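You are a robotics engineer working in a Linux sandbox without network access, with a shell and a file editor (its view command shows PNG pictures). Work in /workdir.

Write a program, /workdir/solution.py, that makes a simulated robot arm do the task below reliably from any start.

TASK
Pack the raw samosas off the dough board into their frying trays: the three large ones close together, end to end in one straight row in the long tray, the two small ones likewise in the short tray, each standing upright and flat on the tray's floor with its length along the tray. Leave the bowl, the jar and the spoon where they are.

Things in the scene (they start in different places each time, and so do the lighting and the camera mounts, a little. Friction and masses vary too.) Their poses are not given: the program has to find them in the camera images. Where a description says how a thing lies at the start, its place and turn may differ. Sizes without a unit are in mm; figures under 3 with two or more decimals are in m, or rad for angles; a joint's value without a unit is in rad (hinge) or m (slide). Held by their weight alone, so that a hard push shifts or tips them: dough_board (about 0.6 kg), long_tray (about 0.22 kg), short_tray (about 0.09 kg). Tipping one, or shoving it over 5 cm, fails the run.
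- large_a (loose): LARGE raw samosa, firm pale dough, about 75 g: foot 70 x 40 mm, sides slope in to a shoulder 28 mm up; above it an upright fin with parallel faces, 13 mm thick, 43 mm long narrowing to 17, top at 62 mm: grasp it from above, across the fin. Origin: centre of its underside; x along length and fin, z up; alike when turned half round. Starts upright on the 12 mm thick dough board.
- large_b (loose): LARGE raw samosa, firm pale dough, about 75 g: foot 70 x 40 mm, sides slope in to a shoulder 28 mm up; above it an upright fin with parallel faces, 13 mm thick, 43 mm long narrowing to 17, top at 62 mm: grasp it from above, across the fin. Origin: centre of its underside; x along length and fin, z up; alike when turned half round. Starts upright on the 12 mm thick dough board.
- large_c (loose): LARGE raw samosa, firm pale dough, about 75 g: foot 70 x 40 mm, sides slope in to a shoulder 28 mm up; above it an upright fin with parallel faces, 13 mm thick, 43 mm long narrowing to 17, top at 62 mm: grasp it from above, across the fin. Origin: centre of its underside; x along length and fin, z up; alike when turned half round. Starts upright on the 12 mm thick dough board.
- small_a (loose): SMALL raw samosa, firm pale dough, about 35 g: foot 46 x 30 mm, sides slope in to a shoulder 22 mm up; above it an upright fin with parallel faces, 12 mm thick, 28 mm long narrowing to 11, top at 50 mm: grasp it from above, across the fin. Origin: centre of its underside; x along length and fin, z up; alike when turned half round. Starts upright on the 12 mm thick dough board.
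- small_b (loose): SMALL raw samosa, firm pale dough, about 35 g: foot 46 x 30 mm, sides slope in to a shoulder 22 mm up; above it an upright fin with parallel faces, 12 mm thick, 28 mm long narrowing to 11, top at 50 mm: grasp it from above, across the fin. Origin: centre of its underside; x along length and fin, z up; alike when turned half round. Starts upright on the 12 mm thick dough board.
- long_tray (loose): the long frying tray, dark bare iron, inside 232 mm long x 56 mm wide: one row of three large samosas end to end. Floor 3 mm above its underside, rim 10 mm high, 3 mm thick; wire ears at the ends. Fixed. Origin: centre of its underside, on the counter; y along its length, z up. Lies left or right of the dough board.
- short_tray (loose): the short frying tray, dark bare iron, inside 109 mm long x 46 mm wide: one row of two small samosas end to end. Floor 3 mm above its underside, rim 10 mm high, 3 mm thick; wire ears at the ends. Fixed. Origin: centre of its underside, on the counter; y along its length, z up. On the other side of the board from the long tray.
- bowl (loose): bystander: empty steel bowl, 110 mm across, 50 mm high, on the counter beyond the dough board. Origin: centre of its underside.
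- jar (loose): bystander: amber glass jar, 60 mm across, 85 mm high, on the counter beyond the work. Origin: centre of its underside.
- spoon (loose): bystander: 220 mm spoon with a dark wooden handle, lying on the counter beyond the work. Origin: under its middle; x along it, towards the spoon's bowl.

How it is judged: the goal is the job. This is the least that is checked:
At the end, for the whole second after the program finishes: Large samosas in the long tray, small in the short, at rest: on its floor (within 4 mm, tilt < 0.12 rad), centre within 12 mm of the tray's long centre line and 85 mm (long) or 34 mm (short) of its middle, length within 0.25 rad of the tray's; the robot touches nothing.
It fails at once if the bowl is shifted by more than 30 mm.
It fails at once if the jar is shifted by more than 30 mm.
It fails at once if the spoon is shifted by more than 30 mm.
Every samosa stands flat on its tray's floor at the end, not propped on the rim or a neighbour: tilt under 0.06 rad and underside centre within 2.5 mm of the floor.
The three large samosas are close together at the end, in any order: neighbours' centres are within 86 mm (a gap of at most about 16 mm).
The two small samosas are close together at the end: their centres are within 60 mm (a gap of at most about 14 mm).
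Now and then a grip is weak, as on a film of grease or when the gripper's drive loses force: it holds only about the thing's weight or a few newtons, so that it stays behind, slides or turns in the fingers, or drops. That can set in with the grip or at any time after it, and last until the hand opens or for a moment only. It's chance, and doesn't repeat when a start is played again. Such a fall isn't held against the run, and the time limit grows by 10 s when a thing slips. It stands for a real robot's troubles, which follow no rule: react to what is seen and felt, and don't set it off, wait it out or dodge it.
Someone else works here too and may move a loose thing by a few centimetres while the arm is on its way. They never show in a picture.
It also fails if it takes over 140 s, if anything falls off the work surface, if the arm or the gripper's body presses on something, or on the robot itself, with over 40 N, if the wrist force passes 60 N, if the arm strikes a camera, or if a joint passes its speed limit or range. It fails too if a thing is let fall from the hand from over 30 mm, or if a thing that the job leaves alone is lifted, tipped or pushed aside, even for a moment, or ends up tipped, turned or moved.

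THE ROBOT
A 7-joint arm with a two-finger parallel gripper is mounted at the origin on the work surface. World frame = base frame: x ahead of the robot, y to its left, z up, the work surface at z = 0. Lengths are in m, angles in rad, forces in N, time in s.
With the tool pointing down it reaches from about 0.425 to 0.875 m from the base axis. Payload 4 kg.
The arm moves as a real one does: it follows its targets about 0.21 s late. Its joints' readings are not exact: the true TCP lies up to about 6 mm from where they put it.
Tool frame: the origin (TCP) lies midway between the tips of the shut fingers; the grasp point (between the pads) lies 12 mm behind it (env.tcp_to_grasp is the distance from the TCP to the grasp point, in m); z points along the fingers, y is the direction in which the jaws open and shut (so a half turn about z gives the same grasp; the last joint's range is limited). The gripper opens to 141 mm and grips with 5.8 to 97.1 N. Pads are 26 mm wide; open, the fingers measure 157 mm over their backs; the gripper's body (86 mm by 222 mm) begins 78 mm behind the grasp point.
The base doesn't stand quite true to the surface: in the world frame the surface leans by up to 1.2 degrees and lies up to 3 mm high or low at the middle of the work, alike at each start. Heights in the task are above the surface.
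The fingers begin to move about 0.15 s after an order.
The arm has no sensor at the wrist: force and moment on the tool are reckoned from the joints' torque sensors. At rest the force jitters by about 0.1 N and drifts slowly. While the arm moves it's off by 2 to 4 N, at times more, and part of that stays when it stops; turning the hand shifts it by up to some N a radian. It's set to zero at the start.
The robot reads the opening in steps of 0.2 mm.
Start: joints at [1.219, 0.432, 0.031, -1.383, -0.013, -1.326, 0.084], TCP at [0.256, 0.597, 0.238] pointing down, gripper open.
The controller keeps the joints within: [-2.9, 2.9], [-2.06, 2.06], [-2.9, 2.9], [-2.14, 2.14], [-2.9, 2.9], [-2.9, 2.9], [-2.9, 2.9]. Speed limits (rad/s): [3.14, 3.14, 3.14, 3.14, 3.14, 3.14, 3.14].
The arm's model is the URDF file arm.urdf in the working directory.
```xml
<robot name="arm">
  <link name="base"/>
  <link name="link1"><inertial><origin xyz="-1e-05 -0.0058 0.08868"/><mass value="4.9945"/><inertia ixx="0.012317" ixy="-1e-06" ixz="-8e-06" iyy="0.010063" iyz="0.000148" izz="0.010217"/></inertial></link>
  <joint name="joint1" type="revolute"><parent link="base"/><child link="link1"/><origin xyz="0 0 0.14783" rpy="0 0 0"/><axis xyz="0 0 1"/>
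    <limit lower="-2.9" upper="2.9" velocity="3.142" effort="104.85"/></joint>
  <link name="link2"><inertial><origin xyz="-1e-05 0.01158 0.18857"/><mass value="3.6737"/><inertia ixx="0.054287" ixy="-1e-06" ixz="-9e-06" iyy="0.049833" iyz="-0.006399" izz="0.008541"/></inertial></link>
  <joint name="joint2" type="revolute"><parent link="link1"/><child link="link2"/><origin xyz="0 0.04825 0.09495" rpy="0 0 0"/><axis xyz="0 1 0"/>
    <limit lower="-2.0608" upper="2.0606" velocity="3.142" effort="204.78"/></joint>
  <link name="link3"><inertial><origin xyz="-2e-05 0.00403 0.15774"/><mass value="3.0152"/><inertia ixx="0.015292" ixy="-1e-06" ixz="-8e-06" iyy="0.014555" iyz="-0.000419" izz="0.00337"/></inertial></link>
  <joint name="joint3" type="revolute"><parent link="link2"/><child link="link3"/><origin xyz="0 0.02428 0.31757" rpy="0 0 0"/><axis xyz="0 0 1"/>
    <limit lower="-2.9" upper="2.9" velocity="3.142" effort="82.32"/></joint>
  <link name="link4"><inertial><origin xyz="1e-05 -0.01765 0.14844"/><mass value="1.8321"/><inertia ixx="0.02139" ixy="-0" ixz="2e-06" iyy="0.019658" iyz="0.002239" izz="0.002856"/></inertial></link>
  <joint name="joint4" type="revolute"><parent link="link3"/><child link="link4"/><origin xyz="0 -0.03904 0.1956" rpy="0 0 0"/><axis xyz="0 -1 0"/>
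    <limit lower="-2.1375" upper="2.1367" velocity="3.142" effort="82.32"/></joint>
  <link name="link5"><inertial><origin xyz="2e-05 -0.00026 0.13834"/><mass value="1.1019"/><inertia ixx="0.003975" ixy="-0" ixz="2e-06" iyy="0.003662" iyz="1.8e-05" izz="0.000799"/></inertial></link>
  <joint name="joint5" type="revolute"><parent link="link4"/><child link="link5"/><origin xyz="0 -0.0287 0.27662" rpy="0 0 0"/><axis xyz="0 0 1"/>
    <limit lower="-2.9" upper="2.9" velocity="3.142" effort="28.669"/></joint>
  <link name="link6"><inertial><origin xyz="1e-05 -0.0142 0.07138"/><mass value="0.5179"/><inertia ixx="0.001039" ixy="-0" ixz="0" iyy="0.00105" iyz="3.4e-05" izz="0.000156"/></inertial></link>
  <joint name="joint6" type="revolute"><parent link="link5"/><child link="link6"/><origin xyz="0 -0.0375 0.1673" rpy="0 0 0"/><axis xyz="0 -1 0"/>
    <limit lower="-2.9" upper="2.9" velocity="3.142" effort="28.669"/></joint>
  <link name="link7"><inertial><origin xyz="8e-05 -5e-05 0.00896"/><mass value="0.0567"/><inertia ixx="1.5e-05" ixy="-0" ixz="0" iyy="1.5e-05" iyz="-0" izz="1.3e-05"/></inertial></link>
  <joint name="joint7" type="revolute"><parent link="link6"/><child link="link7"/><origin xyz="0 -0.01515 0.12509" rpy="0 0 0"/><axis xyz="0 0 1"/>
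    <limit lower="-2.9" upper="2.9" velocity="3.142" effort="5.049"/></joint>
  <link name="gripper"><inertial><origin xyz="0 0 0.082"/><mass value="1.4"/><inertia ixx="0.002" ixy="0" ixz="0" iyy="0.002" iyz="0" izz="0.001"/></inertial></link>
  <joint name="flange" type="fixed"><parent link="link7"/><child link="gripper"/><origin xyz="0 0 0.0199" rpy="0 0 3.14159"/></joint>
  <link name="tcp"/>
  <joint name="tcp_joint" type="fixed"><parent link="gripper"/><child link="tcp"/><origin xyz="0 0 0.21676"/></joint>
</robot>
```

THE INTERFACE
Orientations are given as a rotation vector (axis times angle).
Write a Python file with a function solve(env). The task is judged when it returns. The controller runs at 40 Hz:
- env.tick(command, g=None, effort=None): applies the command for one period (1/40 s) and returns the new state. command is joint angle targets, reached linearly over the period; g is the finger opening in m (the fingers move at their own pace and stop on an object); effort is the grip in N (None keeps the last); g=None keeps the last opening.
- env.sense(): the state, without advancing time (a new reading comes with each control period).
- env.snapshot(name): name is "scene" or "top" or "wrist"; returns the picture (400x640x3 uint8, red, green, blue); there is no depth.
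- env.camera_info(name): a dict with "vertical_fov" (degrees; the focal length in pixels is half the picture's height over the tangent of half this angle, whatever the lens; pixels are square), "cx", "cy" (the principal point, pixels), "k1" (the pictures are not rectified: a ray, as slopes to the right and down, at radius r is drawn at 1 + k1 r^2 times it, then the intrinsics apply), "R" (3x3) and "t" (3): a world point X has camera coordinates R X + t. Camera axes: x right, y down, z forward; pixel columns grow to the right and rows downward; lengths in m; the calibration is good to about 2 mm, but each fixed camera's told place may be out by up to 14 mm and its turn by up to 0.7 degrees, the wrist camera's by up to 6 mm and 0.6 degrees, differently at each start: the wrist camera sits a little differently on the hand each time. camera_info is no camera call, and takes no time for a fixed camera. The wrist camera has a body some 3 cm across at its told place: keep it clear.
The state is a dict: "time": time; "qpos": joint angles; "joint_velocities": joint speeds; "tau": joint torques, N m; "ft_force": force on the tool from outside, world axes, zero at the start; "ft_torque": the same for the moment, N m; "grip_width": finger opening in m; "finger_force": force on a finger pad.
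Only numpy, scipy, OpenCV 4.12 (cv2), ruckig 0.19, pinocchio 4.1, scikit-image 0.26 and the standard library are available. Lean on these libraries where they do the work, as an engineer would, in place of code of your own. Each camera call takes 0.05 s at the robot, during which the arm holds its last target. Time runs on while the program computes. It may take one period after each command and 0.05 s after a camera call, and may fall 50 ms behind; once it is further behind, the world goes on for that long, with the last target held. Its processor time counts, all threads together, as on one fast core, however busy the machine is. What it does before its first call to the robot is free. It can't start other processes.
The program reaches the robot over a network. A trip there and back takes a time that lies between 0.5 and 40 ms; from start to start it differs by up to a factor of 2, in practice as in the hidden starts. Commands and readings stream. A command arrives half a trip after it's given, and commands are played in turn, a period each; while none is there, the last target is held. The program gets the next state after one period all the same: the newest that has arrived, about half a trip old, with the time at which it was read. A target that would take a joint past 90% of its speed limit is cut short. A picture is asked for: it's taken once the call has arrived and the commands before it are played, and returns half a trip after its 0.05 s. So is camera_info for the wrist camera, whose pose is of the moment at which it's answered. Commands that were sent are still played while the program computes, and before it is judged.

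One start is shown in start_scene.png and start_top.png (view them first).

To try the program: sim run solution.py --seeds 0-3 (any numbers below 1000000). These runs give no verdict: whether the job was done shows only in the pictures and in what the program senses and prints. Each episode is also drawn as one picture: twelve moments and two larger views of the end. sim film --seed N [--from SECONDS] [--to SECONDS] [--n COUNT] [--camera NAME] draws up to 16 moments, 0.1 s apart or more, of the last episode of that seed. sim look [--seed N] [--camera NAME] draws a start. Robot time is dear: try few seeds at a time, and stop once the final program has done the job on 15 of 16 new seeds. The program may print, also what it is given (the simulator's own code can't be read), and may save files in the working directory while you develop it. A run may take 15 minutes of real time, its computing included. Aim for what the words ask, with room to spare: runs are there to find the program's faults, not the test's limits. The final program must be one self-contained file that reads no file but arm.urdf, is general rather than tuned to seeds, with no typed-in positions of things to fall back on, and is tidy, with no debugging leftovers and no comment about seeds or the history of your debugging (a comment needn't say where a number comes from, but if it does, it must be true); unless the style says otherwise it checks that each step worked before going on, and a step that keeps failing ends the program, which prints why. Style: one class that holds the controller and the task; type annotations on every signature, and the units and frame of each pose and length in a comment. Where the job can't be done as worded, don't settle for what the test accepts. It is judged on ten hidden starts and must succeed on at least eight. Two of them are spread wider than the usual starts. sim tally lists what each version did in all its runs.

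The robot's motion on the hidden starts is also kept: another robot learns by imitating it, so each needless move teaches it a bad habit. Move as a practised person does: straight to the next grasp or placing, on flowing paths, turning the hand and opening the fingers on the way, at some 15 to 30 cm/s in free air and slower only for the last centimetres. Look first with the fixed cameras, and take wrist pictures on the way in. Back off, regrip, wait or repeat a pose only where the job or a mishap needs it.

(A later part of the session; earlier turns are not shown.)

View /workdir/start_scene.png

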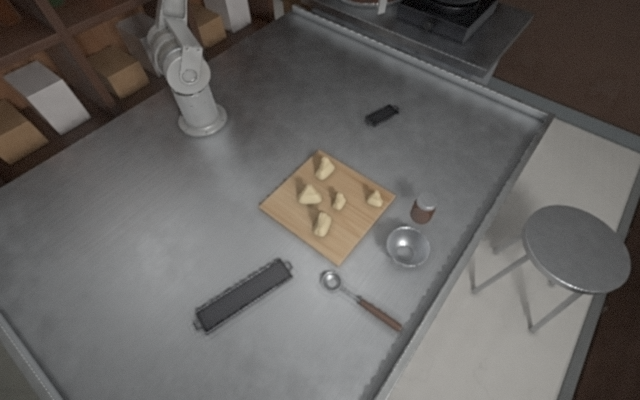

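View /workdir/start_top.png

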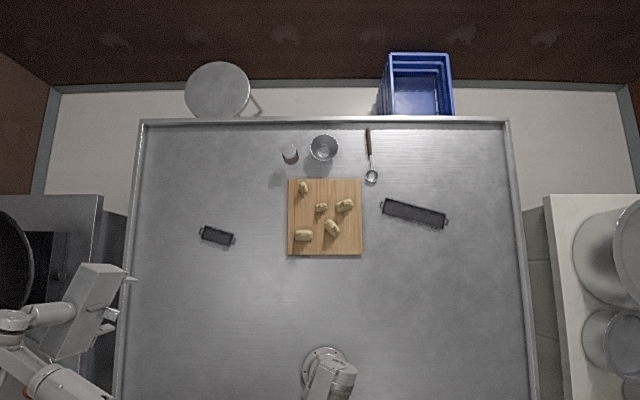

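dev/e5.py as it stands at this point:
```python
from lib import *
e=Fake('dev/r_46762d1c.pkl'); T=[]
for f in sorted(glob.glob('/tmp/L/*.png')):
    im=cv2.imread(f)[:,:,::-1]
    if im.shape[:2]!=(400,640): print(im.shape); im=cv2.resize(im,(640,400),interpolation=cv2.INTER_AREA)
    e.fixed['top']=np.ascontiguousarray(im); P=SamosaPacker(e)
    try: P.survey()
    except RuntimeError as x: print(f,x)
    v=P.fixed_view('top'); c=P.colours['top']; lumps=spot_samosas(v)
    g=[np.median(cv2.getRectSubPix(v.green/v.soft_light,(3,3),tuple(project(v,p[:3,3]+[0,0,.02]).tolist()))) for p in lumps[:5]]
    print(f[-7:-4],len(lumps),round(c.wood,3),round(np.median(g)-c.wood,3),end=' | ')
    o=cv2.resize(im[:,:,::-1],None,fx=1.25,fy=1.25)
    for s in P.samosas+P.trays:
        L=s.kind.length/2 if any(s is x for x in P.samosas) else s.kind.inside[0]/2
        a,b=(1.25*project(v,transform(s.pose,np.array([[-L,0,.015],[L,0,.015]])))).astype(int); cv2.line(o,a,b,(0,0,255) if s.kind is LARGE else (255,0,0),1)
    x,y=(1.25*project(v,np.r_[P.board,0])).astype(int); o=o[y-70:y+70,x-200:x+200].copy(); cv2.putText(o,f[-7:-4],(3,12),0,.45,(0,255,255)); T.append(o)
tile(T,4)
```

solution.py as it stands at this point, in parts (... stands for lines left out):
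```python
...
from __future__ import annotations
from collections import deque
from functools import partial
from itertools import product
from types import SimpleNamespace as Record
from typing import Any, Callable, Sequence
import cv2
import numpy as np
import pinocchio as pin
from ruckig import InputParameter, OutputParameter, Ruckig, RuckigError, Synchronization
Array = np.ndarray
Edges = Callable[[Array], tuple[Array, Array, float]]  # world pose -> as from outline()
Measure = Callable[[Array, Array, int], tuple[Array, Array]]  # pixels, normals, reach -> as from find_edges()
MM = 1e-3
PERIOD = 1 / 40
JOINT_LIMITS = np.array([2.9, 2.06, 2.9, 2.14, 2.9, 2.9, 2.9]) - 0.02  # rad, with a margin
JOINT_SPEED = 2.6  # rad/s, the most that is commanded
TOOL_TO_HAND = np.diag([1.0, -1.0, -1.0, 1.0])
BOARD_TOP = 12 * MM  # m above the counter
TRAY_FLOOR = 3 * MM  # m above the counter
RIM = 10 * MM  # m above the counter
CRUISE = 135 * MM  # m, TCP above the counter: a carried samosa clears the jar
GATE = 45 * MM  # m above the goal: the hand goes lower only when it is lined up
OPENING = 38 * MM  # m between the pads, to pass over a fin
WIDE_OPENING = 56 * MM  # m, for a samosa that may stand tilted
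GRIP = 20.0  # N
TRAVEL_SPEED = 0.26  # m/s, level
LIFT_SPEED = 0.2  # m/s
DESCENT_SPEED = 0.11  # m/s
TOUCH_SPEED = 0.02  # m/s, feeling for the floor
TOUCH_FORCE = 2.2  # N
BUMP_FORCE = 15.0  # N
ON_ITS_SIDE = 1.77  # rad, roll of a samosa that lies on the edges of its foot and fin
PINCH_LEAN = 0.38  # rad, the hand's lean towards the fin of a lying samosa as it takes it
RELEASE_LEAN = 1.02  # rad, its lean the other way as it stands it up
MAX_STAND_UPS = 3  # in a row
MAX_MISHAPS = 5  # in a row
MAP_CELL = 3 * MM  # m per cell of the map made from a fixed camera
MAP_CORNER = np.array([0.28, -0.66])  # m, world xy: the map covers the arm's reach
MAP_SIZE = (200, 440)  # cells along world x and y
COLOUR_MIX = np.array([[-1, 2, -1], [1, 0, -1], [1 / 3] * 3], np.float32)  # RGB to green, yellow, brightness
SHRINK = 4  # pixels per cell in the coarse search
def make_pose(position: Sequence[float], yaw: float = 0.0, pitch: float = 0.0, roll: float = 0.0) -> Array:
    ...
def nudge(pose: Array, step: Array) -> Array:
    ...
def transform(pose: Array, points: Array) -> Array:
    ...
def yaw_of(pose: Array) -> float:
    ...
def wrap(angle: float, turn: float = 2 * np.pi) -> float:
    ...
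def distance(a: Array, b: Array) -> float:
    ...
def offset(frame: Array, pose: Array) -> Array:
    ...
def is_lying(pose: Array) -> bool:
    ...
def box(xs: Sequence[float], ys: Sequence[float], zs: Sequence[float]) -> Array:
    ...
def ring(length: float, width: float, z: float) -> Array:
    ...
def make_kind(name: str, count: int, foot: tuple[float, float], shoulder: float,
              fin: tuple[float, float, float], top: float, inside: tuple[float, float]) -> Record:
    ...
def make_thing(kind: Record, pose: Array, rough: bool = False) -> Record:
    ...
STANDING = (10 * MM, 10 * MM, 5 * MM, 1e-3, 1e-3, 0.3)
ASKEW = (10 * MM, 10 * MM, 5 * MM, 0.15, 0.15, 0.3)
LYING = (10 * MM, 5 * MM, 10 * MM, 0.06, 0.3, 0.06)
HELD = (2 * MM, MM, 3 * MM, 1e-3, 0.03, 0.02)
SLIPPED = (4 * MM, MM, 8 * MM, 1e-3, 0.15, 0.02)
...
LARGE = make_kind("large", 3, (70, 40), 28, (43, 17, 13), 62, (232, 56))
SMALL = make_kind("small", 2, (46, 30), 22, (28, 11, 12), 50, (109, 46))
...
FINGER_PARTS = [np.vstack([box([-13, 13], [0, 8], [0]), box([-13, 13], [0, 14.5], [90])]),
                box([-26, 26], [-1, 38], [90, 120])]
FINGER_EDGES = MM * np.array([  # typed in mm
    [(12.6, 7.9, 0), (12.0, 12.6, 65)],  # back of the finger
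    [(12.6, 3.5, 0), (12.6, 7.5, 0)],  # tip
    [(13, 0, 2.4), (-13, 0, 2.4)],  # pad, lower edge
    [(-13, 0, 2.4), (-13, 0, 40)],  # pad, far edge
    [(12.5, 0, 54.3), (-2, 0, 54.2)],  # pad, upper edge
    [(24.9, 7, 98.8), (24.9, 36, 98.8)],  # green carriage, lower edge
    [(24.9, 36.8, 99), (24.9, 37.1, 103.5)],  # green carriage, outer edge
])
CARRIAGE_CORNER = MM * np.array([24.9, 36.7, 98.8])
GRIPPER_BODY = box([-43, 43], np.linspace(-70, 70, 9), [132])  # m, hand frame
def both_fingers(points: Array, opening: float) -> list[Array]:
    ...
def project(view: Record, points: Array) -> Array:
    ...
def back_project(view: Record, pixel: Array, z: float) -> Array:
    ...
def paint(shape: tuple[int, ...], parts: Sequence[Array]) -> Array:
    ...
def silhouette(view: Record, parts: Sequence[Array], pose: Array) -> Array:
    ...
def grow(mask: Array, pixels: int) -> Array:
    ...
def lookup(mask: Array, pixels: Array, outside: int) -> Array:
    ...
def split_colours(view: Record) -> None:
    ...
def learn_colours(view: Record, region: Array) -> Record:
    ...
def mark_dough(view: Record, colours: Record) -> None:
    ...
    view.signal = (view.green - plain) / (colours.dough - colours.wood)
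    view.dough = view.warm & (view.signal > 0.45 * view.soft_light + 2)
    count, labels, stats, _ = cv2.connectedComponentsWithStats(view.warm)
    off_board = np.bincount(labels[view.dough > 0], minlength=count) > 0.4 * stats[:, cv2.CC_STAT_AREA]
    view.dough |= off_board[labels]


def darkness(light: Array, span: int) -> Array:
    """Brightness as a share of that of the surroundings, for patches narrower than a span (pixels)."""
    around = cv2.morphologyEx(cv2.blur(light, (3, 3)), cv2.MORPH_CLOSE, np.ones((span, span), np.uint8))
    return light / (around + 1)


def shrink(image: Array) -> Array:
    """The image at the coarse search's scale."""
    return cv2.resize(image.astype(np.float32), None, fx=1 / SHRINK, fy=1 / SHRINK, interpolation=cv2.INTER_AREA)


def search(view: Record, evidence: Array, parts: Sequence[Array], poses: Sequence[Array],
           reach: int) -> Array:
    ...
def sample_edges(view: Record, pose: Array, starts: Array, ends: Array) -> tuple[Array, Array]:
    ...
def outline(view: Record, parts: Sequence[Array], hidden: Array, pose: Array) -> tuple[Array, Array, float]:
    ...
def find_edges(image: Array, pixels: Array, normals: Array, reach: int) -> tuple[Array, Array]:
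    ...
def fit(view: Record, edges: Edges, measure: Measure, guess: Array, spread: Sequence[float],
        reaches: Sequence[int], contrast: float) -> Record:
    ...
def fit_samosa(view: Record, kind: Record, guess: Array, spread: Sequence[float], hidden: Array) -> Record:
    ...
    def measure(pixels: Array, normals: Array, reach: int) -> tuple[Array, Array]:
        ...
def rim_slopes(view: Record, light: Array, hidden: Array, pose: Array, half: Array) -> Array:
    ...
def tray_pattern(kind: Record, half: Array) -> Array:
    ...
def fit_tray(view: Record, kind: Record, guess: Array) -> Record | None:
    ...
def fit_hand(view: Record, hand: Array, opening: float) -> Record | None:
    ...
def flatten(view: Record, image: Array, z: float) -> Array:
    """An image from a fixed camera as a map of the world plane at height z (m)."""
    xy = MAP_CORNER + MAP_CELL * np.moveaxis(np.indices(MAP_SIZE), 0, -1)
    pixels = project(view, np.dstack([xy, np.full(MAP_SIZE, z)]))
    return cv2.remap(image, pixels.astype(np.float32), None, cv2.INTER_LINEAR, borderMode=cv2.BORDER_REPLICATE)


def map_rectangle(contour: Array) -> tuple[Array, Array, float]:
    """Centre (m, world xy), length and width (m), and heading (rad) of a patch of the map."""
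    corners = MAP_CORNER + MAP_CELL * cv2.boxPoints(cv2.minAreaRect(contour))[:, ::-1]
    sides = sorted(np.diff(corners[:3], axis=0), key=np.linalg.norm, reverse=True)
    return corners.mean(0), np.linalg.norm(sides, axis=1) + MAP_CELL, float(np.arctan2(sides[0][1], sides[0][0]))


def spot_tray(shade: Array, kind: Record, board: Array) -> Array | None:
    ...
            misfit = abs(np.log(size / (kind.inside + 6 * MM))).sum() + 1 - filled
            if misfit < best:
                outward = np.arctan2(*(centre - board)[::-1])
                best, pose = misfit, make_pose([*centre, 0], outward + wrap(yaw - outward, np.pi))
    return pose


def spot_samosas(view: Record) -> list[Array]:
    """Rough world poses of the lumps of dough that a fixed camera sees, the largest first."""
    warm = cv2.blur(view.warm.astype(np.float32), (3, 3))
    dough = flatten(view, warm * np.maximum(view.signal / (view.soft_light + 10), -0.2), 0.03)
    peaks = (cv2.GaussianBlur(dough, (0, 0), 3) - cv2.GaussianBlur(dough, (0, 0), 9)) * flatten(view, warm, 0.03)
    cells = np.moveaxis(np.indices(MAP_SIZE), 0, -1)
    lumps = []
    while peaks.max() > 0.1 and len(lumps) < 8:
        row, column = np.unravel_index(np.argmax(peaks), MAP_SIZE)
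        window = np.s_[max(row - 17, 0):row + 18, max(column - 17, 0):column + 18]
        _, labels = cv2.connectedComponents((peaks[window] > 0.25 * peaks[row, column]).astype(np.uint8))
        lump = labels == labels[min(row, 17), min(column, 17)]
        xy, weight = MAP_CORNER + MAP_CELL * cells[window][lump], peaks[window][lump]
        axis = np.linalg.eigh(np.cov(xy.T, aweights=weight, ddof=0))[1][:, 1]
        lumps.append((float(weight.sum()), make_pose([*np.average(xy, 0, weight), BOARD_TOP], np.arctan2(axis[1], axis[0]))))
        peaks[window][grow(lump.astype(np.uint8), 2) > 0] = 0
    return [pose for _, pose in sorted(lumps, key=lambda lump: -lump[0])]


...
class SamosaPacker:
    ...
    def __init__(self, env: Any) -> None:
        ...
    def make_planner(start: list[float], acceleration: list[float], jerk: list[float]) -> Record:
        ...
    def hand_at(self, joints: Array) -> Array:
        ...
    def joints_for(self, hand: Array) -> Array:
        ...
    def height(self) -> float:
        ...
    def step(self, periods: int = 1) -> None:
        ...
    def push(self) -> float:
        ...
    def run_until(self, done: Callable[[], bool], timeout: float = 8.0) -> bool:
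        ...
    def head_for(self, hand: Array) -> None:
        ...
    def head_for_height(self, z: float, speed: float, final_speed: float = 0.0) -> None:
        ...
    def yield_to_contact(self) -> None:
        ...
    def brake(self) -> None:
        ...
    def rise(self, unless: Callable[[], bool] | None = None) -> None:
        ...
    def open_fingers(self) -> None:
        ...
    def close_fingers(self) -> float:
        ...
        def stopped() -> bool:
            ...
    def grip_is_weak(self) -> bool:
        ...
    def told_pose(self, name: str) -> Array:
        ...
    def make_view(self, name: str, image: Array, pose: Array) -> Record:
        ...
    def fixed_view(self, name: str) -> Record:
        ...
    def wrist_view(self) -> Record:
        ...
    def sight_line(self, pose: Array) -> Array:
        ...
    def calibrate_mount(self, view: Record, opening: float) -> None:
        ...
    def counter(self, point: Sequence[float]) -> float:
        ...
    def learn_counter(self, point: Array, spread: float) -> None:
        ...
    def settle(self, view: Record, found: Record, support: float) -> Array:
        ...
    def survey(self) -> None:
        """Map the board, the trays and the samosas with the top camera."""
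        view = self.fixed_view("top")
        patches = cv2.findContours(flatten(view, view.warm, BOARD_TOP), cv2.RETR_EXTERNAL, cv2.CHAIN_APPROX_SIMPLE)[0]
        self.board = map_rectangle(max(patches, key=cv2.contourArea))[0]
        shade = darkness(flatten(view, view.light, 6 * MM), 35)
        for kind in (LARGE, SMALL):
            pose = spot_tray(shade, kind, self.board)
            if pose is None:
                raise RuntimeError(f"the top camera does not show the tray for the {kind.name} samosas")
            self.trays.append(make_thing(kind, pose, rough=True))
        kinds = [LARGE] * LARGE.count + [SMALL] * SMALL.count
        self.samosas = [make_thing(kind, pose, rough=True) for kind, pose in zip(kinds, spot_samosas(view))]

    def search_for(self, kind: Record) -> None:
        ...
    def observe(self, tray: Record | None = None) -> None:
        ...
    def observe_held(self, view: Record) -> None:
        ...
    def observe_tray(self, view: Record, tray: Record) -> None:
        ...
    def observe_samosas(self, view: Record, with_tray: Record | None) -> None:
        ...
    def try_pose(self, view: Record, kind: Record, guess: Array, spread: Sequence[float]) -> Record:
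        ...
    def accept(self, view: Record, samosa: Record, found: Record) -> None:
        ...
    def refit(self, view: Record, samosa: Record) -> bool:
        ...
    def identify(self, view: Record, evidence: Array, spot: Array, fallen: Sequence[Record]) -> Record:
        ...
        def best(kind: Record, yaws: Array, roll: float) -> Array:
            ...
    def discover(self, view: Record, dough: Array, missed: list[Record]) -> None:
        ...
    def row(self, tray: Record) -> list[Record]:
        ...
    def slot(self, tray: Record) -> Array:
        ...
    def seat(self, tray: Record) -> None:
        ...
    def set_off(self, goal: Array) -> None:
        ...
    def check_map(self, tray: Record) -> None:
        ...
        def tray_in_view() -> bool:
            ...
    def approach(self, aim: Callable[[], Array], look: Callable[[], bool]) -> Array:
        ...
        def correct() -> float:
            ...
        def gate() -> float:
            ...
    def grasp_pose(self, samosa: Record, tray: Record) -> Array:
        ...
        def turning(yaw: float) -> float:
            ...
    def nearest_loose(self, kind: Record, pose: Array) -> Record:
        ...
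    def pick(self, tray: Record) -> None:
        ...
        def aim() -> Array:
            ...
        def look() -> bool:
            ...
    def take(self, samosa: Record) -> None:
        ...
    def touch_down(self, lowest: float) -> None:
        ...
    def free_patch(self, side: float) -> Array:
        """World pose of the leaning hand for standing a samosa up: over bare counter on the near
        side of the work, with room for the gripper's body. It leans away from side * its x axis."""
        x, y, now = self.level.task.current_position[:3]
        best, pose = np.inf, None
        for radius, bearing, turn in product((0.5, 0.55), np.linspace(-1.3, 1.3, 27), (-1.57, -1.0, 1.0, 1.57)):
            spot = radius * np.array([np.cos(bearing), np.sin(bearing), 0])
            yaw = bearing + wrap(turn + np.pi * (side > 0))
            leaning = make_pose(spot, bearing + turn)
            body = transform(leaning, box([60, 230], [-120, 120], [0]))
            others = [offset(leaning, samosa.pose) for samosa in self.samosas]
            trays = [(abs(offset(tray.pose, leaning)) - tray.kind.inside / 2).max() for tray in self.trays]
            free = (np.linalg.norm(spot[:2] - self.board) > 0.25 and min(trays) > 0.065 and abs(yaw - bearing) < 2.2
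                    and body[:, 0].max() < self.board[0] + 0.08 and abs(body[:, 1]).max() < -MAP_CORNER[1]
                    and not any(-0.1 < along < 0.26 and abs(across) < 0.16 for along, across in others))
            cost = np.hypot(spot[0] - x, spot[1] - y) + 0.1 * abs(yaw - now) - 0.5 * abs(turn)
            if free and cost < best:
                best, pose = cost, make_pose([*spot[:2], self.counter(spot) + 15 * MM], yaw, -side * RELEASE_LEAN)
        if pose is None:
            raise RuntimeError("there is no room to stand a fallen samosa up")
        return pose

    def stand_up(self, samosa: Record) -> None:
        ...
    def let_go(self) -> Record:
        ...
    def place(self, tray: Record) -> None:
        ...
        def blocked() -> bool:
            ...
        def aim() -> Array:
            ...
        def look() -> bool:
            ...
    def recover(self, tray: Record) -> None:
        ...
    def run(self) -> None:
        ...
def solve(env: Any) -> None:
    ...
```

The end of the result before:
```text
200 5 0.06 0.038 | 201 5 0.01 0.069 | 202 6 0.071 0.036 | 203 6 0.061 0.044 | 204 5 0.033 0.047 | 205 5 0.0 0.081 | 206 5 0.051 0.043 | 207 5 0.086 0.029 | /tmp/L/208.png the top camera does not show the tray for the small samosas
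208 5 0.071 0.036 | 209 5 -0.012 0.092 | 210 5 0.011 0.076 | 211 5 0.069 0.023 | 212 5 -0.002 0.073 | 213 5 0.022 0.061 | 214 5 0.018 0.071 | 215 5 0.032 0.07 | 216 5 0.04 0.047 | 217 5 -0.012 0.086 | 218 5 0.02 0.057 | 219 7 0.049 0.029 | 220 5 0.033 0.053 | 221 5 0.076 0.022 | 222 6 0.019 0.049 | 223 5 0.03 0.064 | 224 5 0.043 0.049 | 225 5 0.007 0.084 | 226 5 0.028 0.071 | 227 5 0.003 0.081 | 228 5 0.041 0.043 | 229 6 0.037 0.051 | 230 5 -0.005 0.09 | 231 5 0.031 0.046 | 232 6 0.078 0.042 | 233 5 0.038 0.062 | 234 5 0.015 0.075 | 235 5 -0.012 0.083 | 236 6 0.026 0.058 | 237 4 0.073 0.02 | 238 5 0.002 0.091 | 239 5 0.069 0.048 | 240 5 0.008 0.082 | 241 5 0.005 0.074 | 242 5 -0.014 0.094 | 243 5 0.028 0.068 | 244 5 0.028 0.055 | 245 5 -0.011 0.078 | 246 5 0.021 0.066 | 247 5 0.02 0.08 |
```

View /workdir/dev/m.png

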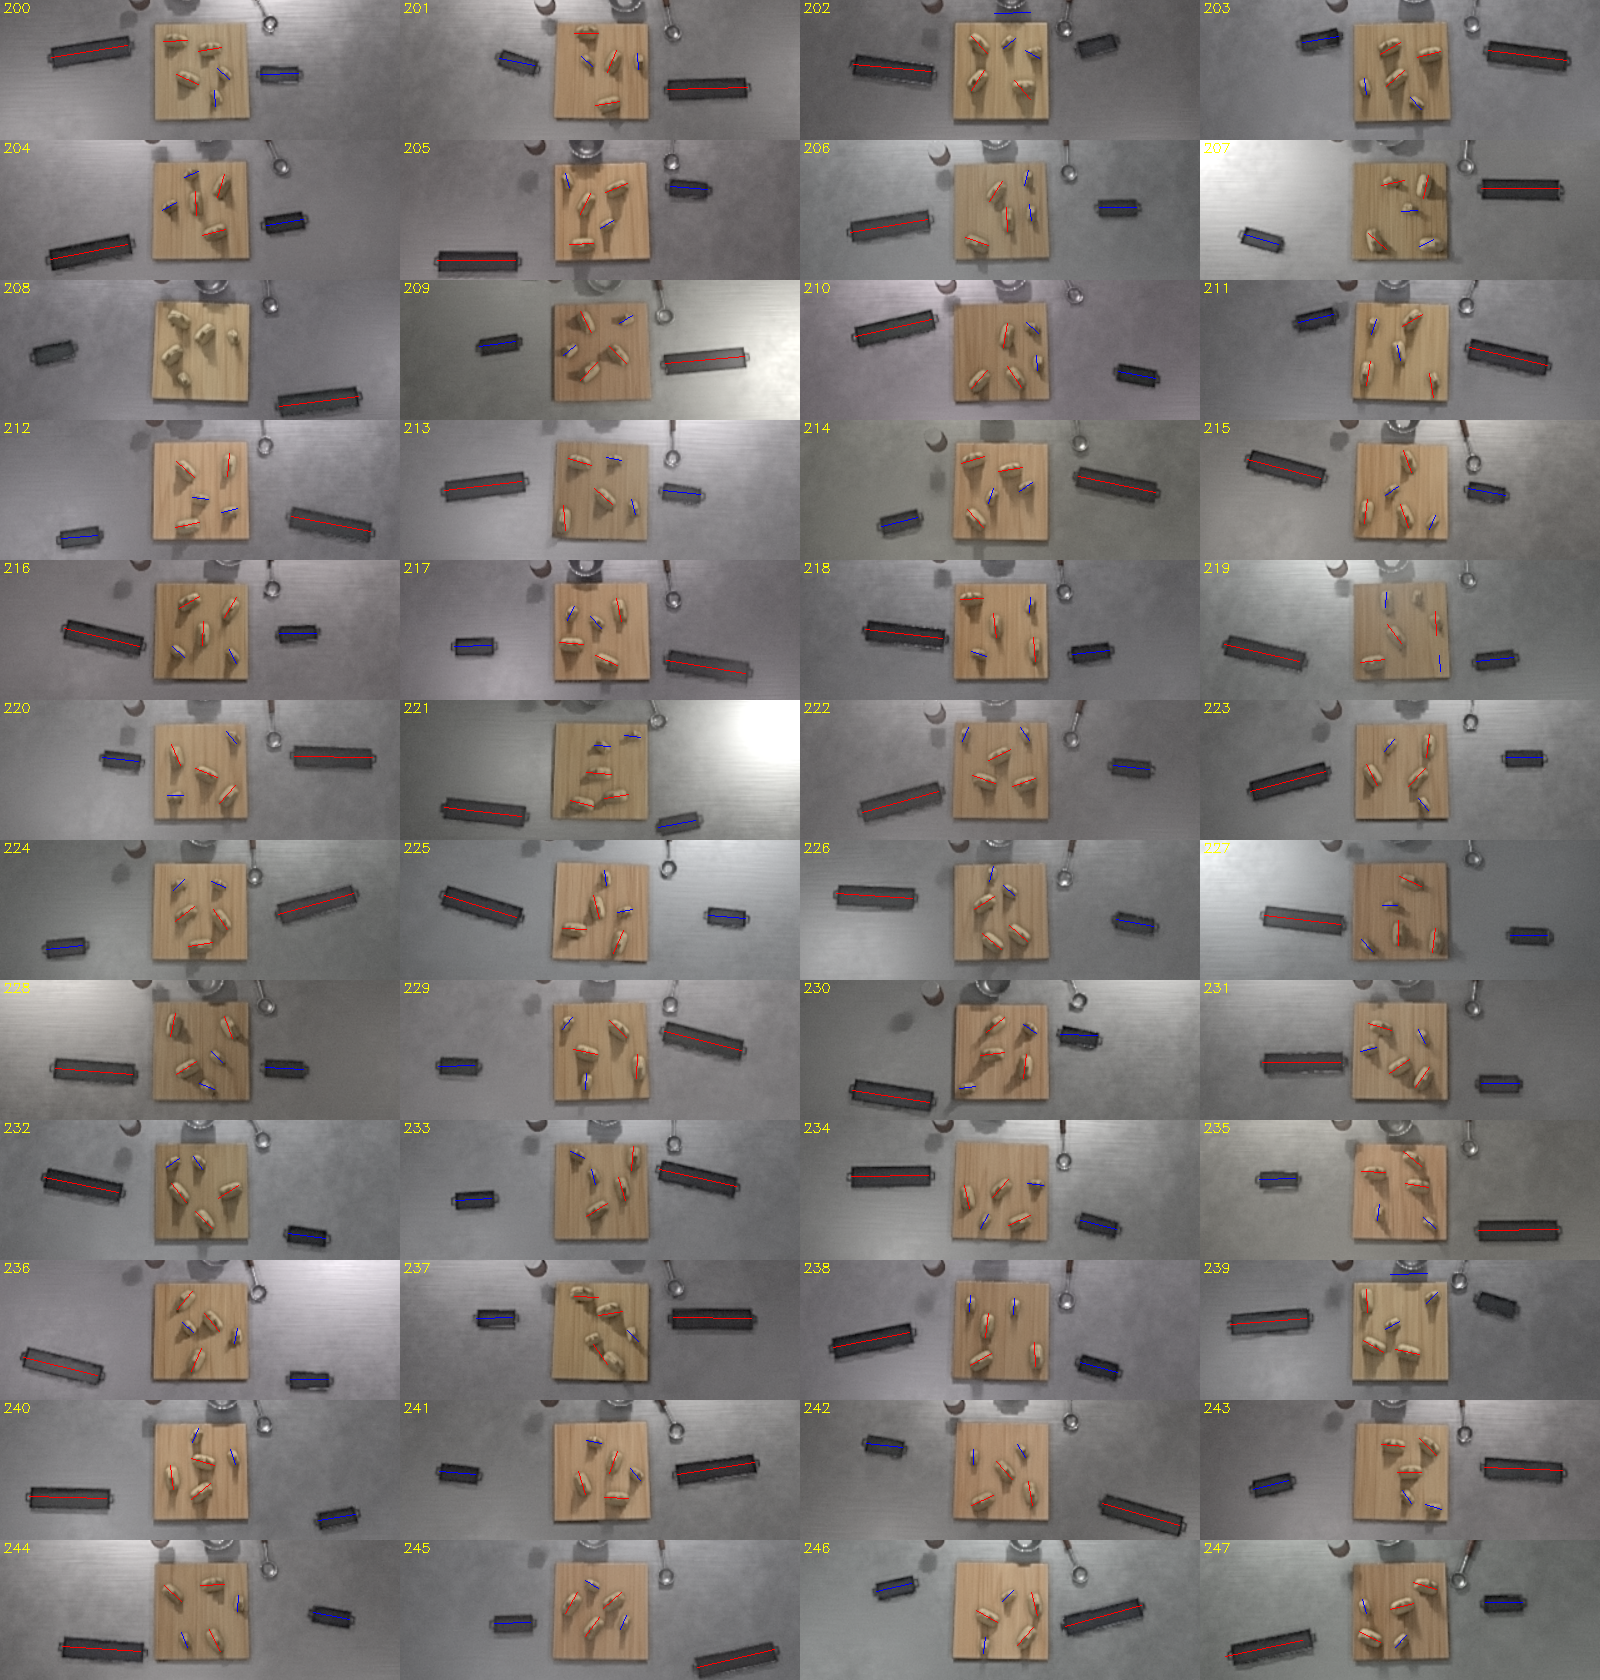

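```bash
cd /workdir && cp solution.py dev/v5.py && python3 - <<'E'
s=open('solution.py').read()
def rep(a,b):
    global s
    assert s.count(a)==1,a
    s=s.replace(a,b)
def cut(a,b,new):
    global s
    i=s.index(a); j=s.index(b,i); s=s[:i]+new+s[j:]
cut("def map_rectangle(","def spot_samosas(",'''def spot_tray(light: Array, kind: Record, board: Array, sides: Sequence[int]) -> Array | None:
    """World pose of the rectangle, of a kind's tray's size, that is darkest against all its four
    borders in a map of log brightness. It is sought beside the board (world xy, m), on the
    given sides: 1 for left, -1 for right."""
    length, width = 2 * np.round((kind.inside + 6 * MM) / MAP_CELL / 2).astype(int) - 1
    y = MAP_CORNER[1] + MAP_CELL * np.arange(MAP_SIZE[1]) - board[1]
    beside = np.tile(np.isin(np.sign(y), sides) & (abs(y) > 0.1 + kind.inside[0] / 2), (MAP_SIZE[0], 1)).astype(np.uint8)
    rows, columns = MAP_SIZE
    best, pose = 0.12, None
    for turn in np.linspace(-0.7, 0.7, 21):
        matrix = cv2.getRotationMatrix2D((columns / 2, rows), np.degrees(turn), 1.0) + [[0, 0, 0], [0, 0, 0]]
        matrix = cv2.getRotationMatrix2D((columns / 2, rows / 2), np.degrees(turn), 1.0) + [[0, 0, 0], [0, 0, rows / 2]]
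        turned = cv2.warpAffine(light, matrix, (columns, 2 * rows), borderMode=cv2.BORDER_REPLICATE)
        flanks, ends = cv2.blur(turned, (length, 3)), cv2.blur(turned, (3, width))
        borders = ([np.roll(flanks, side * (width // 2 + 3), 0) for side in (1, -1)]
                   + [np.roll(ends, side * (length // 2 + 3), 1) for side in (1, -1)])
        inner = np.maximum(cv2.blur(turned, (length, width)), cv2.blur(turned, (length, width)))
        scores = (np.minimum.reduce(borders) + sum(borders) / 4) / 2 - inner
        _, score, _, cell = cv2.minMaxLoc(scores, cv2.warpAffine(beside, matrix, (columns, 2 * rows), flags=cv2.INTER_NEAREST))
        if score > best:
            x, y = MAP_CORNER + MAP_CELL * (cv2.invertAffineTransform(matrix) @ [*cell, 1])[::-1]
            best, pose = score, make_pose([x, y, 0], np.sign(y - board[1]) * np.pi / 2 - turn)
    spot_tray.best = best
    return pose


''')
rep("        matrix = cv2.getRotationMatrix2D((columns / 2, rows), np.degrees(turn), 1.0) + [[0, 0, 0], [0, 0, 0]]\n","")
rep("        inner = np.maximum(cv2.blur(turned, (length, width)), cv2.blur(turned, (length, width)))\n","")
rep("/ 2 - inner","/ 2 - cv2.blur(turned, (length, width))")
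cut("        self.board = map_rectangle","            if pose is None",'''        self.board = MAP_CORNER + MAP_CELL * np.array(cv2.minAreaRect(max(patches, key=cv2.contourArea))[0][::-1])
        light = np.log(flatten(view, view.light, 6 * MM) + 8)
        sides = [1, -1]
        for kind in (LARGE, SMALL):
            pose = spot_tray(light, kind, self.board, sides)
''')
rep("            self.trays.append(make_thing(kind, pose, rough=True))\n","            self.trays.append(make_thing(kind, pose, rough=True))\n            sides = [-np.sign(pose[1, 3] - self.board[1])]\n")
cut("def darkness(","def shrink(","")
open('solution.py','w').write(s)
E
for s in $(seq 248 295); do p=$(sim look --seed $s --camera top | awk '{print $2}'); mv $p /tmp/L/$s.png; done
python3 - <<'E'
s=open('/workdir/dev/e5.py').read()
s=s.replace("try: P.survey()","t0=time.process_time()\n    try: P.survey()").replace("    v=P.fixed_view","    dt=time.process_time()-t0; v=P.fixed_view").replace("end=' | '","round(spot_tray.best,2),round(dt,2),end=' | '").replace("tile(T,4)","tile(T[:48],4); tile(T[48:],4,'dev/m2.png')")
open('/workdir/dev/e5.py','w').write(s)
E
python3 dev/e5.py
```

View /workdir/dev/m.png

View /workdir/dev/m2.png

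```text
200 5 0.06 0.038 0.37 0.13 | 201 5 0.01 0.069 0.39 0.13 | 202 6 0.071 0.036 0.34 0.11 | 203 6 0.061 0.044 0.51 0.12 | 204 5 0.033 0.047 0.66 0.12 | 205 5 0.0 0.081 0.41 0.11 | 206 5 0.051 0.043 0.41 0.12 | 207 5 0.086 0.029 0.3 0.12 | 208 5 0.071 0.036 0.25 0.12 | 209 5 -0.012 0.092 0.47 0.12 | 210 5 0.011 0.076 0.61 0.12 | 211 5 0.069 0.023 0.41 0.12 | 212 5 -0.002 0.073 0.31 0.12 | 213 5 0.022 0.061 0.37 0.11 | 214 5 0.018 0.071 0.41 0.12 | 215 5 0.032 0.07 0.49 0.12 | 216 5 0.04 0.047 0.52 0.12 | 217 5 -0.012 0.086 0.21 0.11 | 218 5 0.02 0.057 0.53 0.11 | 219 7 0.049 0.029 0.41 0.12 | 220 5 0.033 0.053 0.47 0.12 | 221 5 0.076 0.022 0.28 0.11 | 222 6 0.019 0.049 0.35 0.12 | 223 5 0.03 0.064 0.59 0.12 | 224 5 0.043 0.049 0.34 0.11 | 225 5 0.007 0.084 0.51 0.12 | 226 5 0.028 0.071 0.32 0.12 | 227 5 0.003 0.081 0.37 0.12 | 228 5 0.041 0.043 0.25 0.12 | 229 6 0.037 0.051 0.43 0.12 | 230 5 -0.005 0.09 0.23 0.12 | 231 5 0.031 0.046 0.23 0.13 | 232 6 0.078 0.042 0.69 0.13 | 233 5 0.038 0.062 0.56 0.13 | 234 5 0.015 0.075 0.54 0.13 | 235 5 -0.012 0.083 0.38 0.12 | 236 6 0.026 0.058 0.21 0.13 | 237 4 0.073 0.02 0.5 0.13 | 238 5 0.002 0.091 0.62 0.13 | 239 5 0.069 0.048 0.22 0.13 | 240 5 0.008 0.082 0.49 0.12 | 241 5 0.005 0.074 0.52 0.13 | 242 5 -0.014 0.094 0.42 0.12 | 243 5 0.028 0.068 0.47 0.12 | 244 5 0.028 0.055 0.55 0.12 | 245 5 -0.011 0.078 0.39 0.13 | 246 5 0.021 0.066 0.47 0.12 | 247 5 0.02 0.08 0.51 0.13 | 248 5 0.057 0.031 0.21 0.13 | 249 7 0.004 0.047 0.34 0.13 | 250 5 0.041 0.044 0.32 0.12 | 251 6 0.007 0.06 0.65 0.13 | 252 5 0.059 0.031 0.43 0.13 | 253 5 0.003 0.073 0.19 0.13 | 254 5 0.044 0.036 0.46 0.14 | 255 5 0.001 0.089 0.51 0.13 | 256 5 0.022 0.061 0.33 0.13 | 257 5 0.016 0.057 0.48 0.13 | 258 5 0.072 0.042 0.57 0.12 | 259 7 0.068 0.04 0.68 0.12 | 260 5 0.043 0.065 0.46 0.12 | 261 5 0.013 0.069 0.31 0.12 | 262 5 -0.022 0.106 0.45 0.12 | 263 5 0.024 0.05 0.31 0.12 | 264 6 0.027 0.051 0.36 0.11 | 265 5 -0.044 0.095 0.72 0.11 | 266 5 0.046 0.025 0.38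 0.11 | 267 5 0.02 0.076 0.62 0.13 | 268 5 0.007 0.082 0.43 0.12 | 269 5 0.025 0.071 0.34 0.11 | 270 5 0.025 0.075 0.51 0.11 | 271 5 0.012 0.064 0.34 0.11 | 272 5 0.055 0.039 0.34 0.11 | 273 5 0.013 0.063 0.25 0.11 | 274 6 0.03 0.05 0.2 0.11 | 275 6 0.04 0.042 0.21 0.11 | 276 5 0.057 0.053 0.44 0.11 | 277 5 0.014 0.066 0.33 0.11 | 278 8 0.066 0.035 0.53 0.11 | 279 5 0.027 0.067 0.44 0.11 | 280 5 0.006 0.095 0.49 0.11 | 281 5 0.003 0.081 0.38 0.11 | 282 6 0.029 0.044 0.35 0.11 | 283 5 0.006 0.083 0.46 0.11 | 284 5 0.071 0.047 0.46 0.11 | 285 6 0.032 0.06 0.5 0.11 | 286 5 0.0 0.098 0.75 0.12 | 287 5 0.057 0.053 0.26 0.11 | 288 5 0.04 0.049 0.61 0.12 | 289 5 -0.005 0.089 0.47 0.11 | 290 5 0.027 0.065 0.24 0.12 | 291 8 0.038 0.05 0.49 0.12 | 292 5 0.05 0.058 0.55 0.12 | 293 5 0.089 0.036 0.42 0.12 | 294 5 0.045 0.051 0.35 0.12 | 295 5 0.042 0.05 0.53 0.12 |
```

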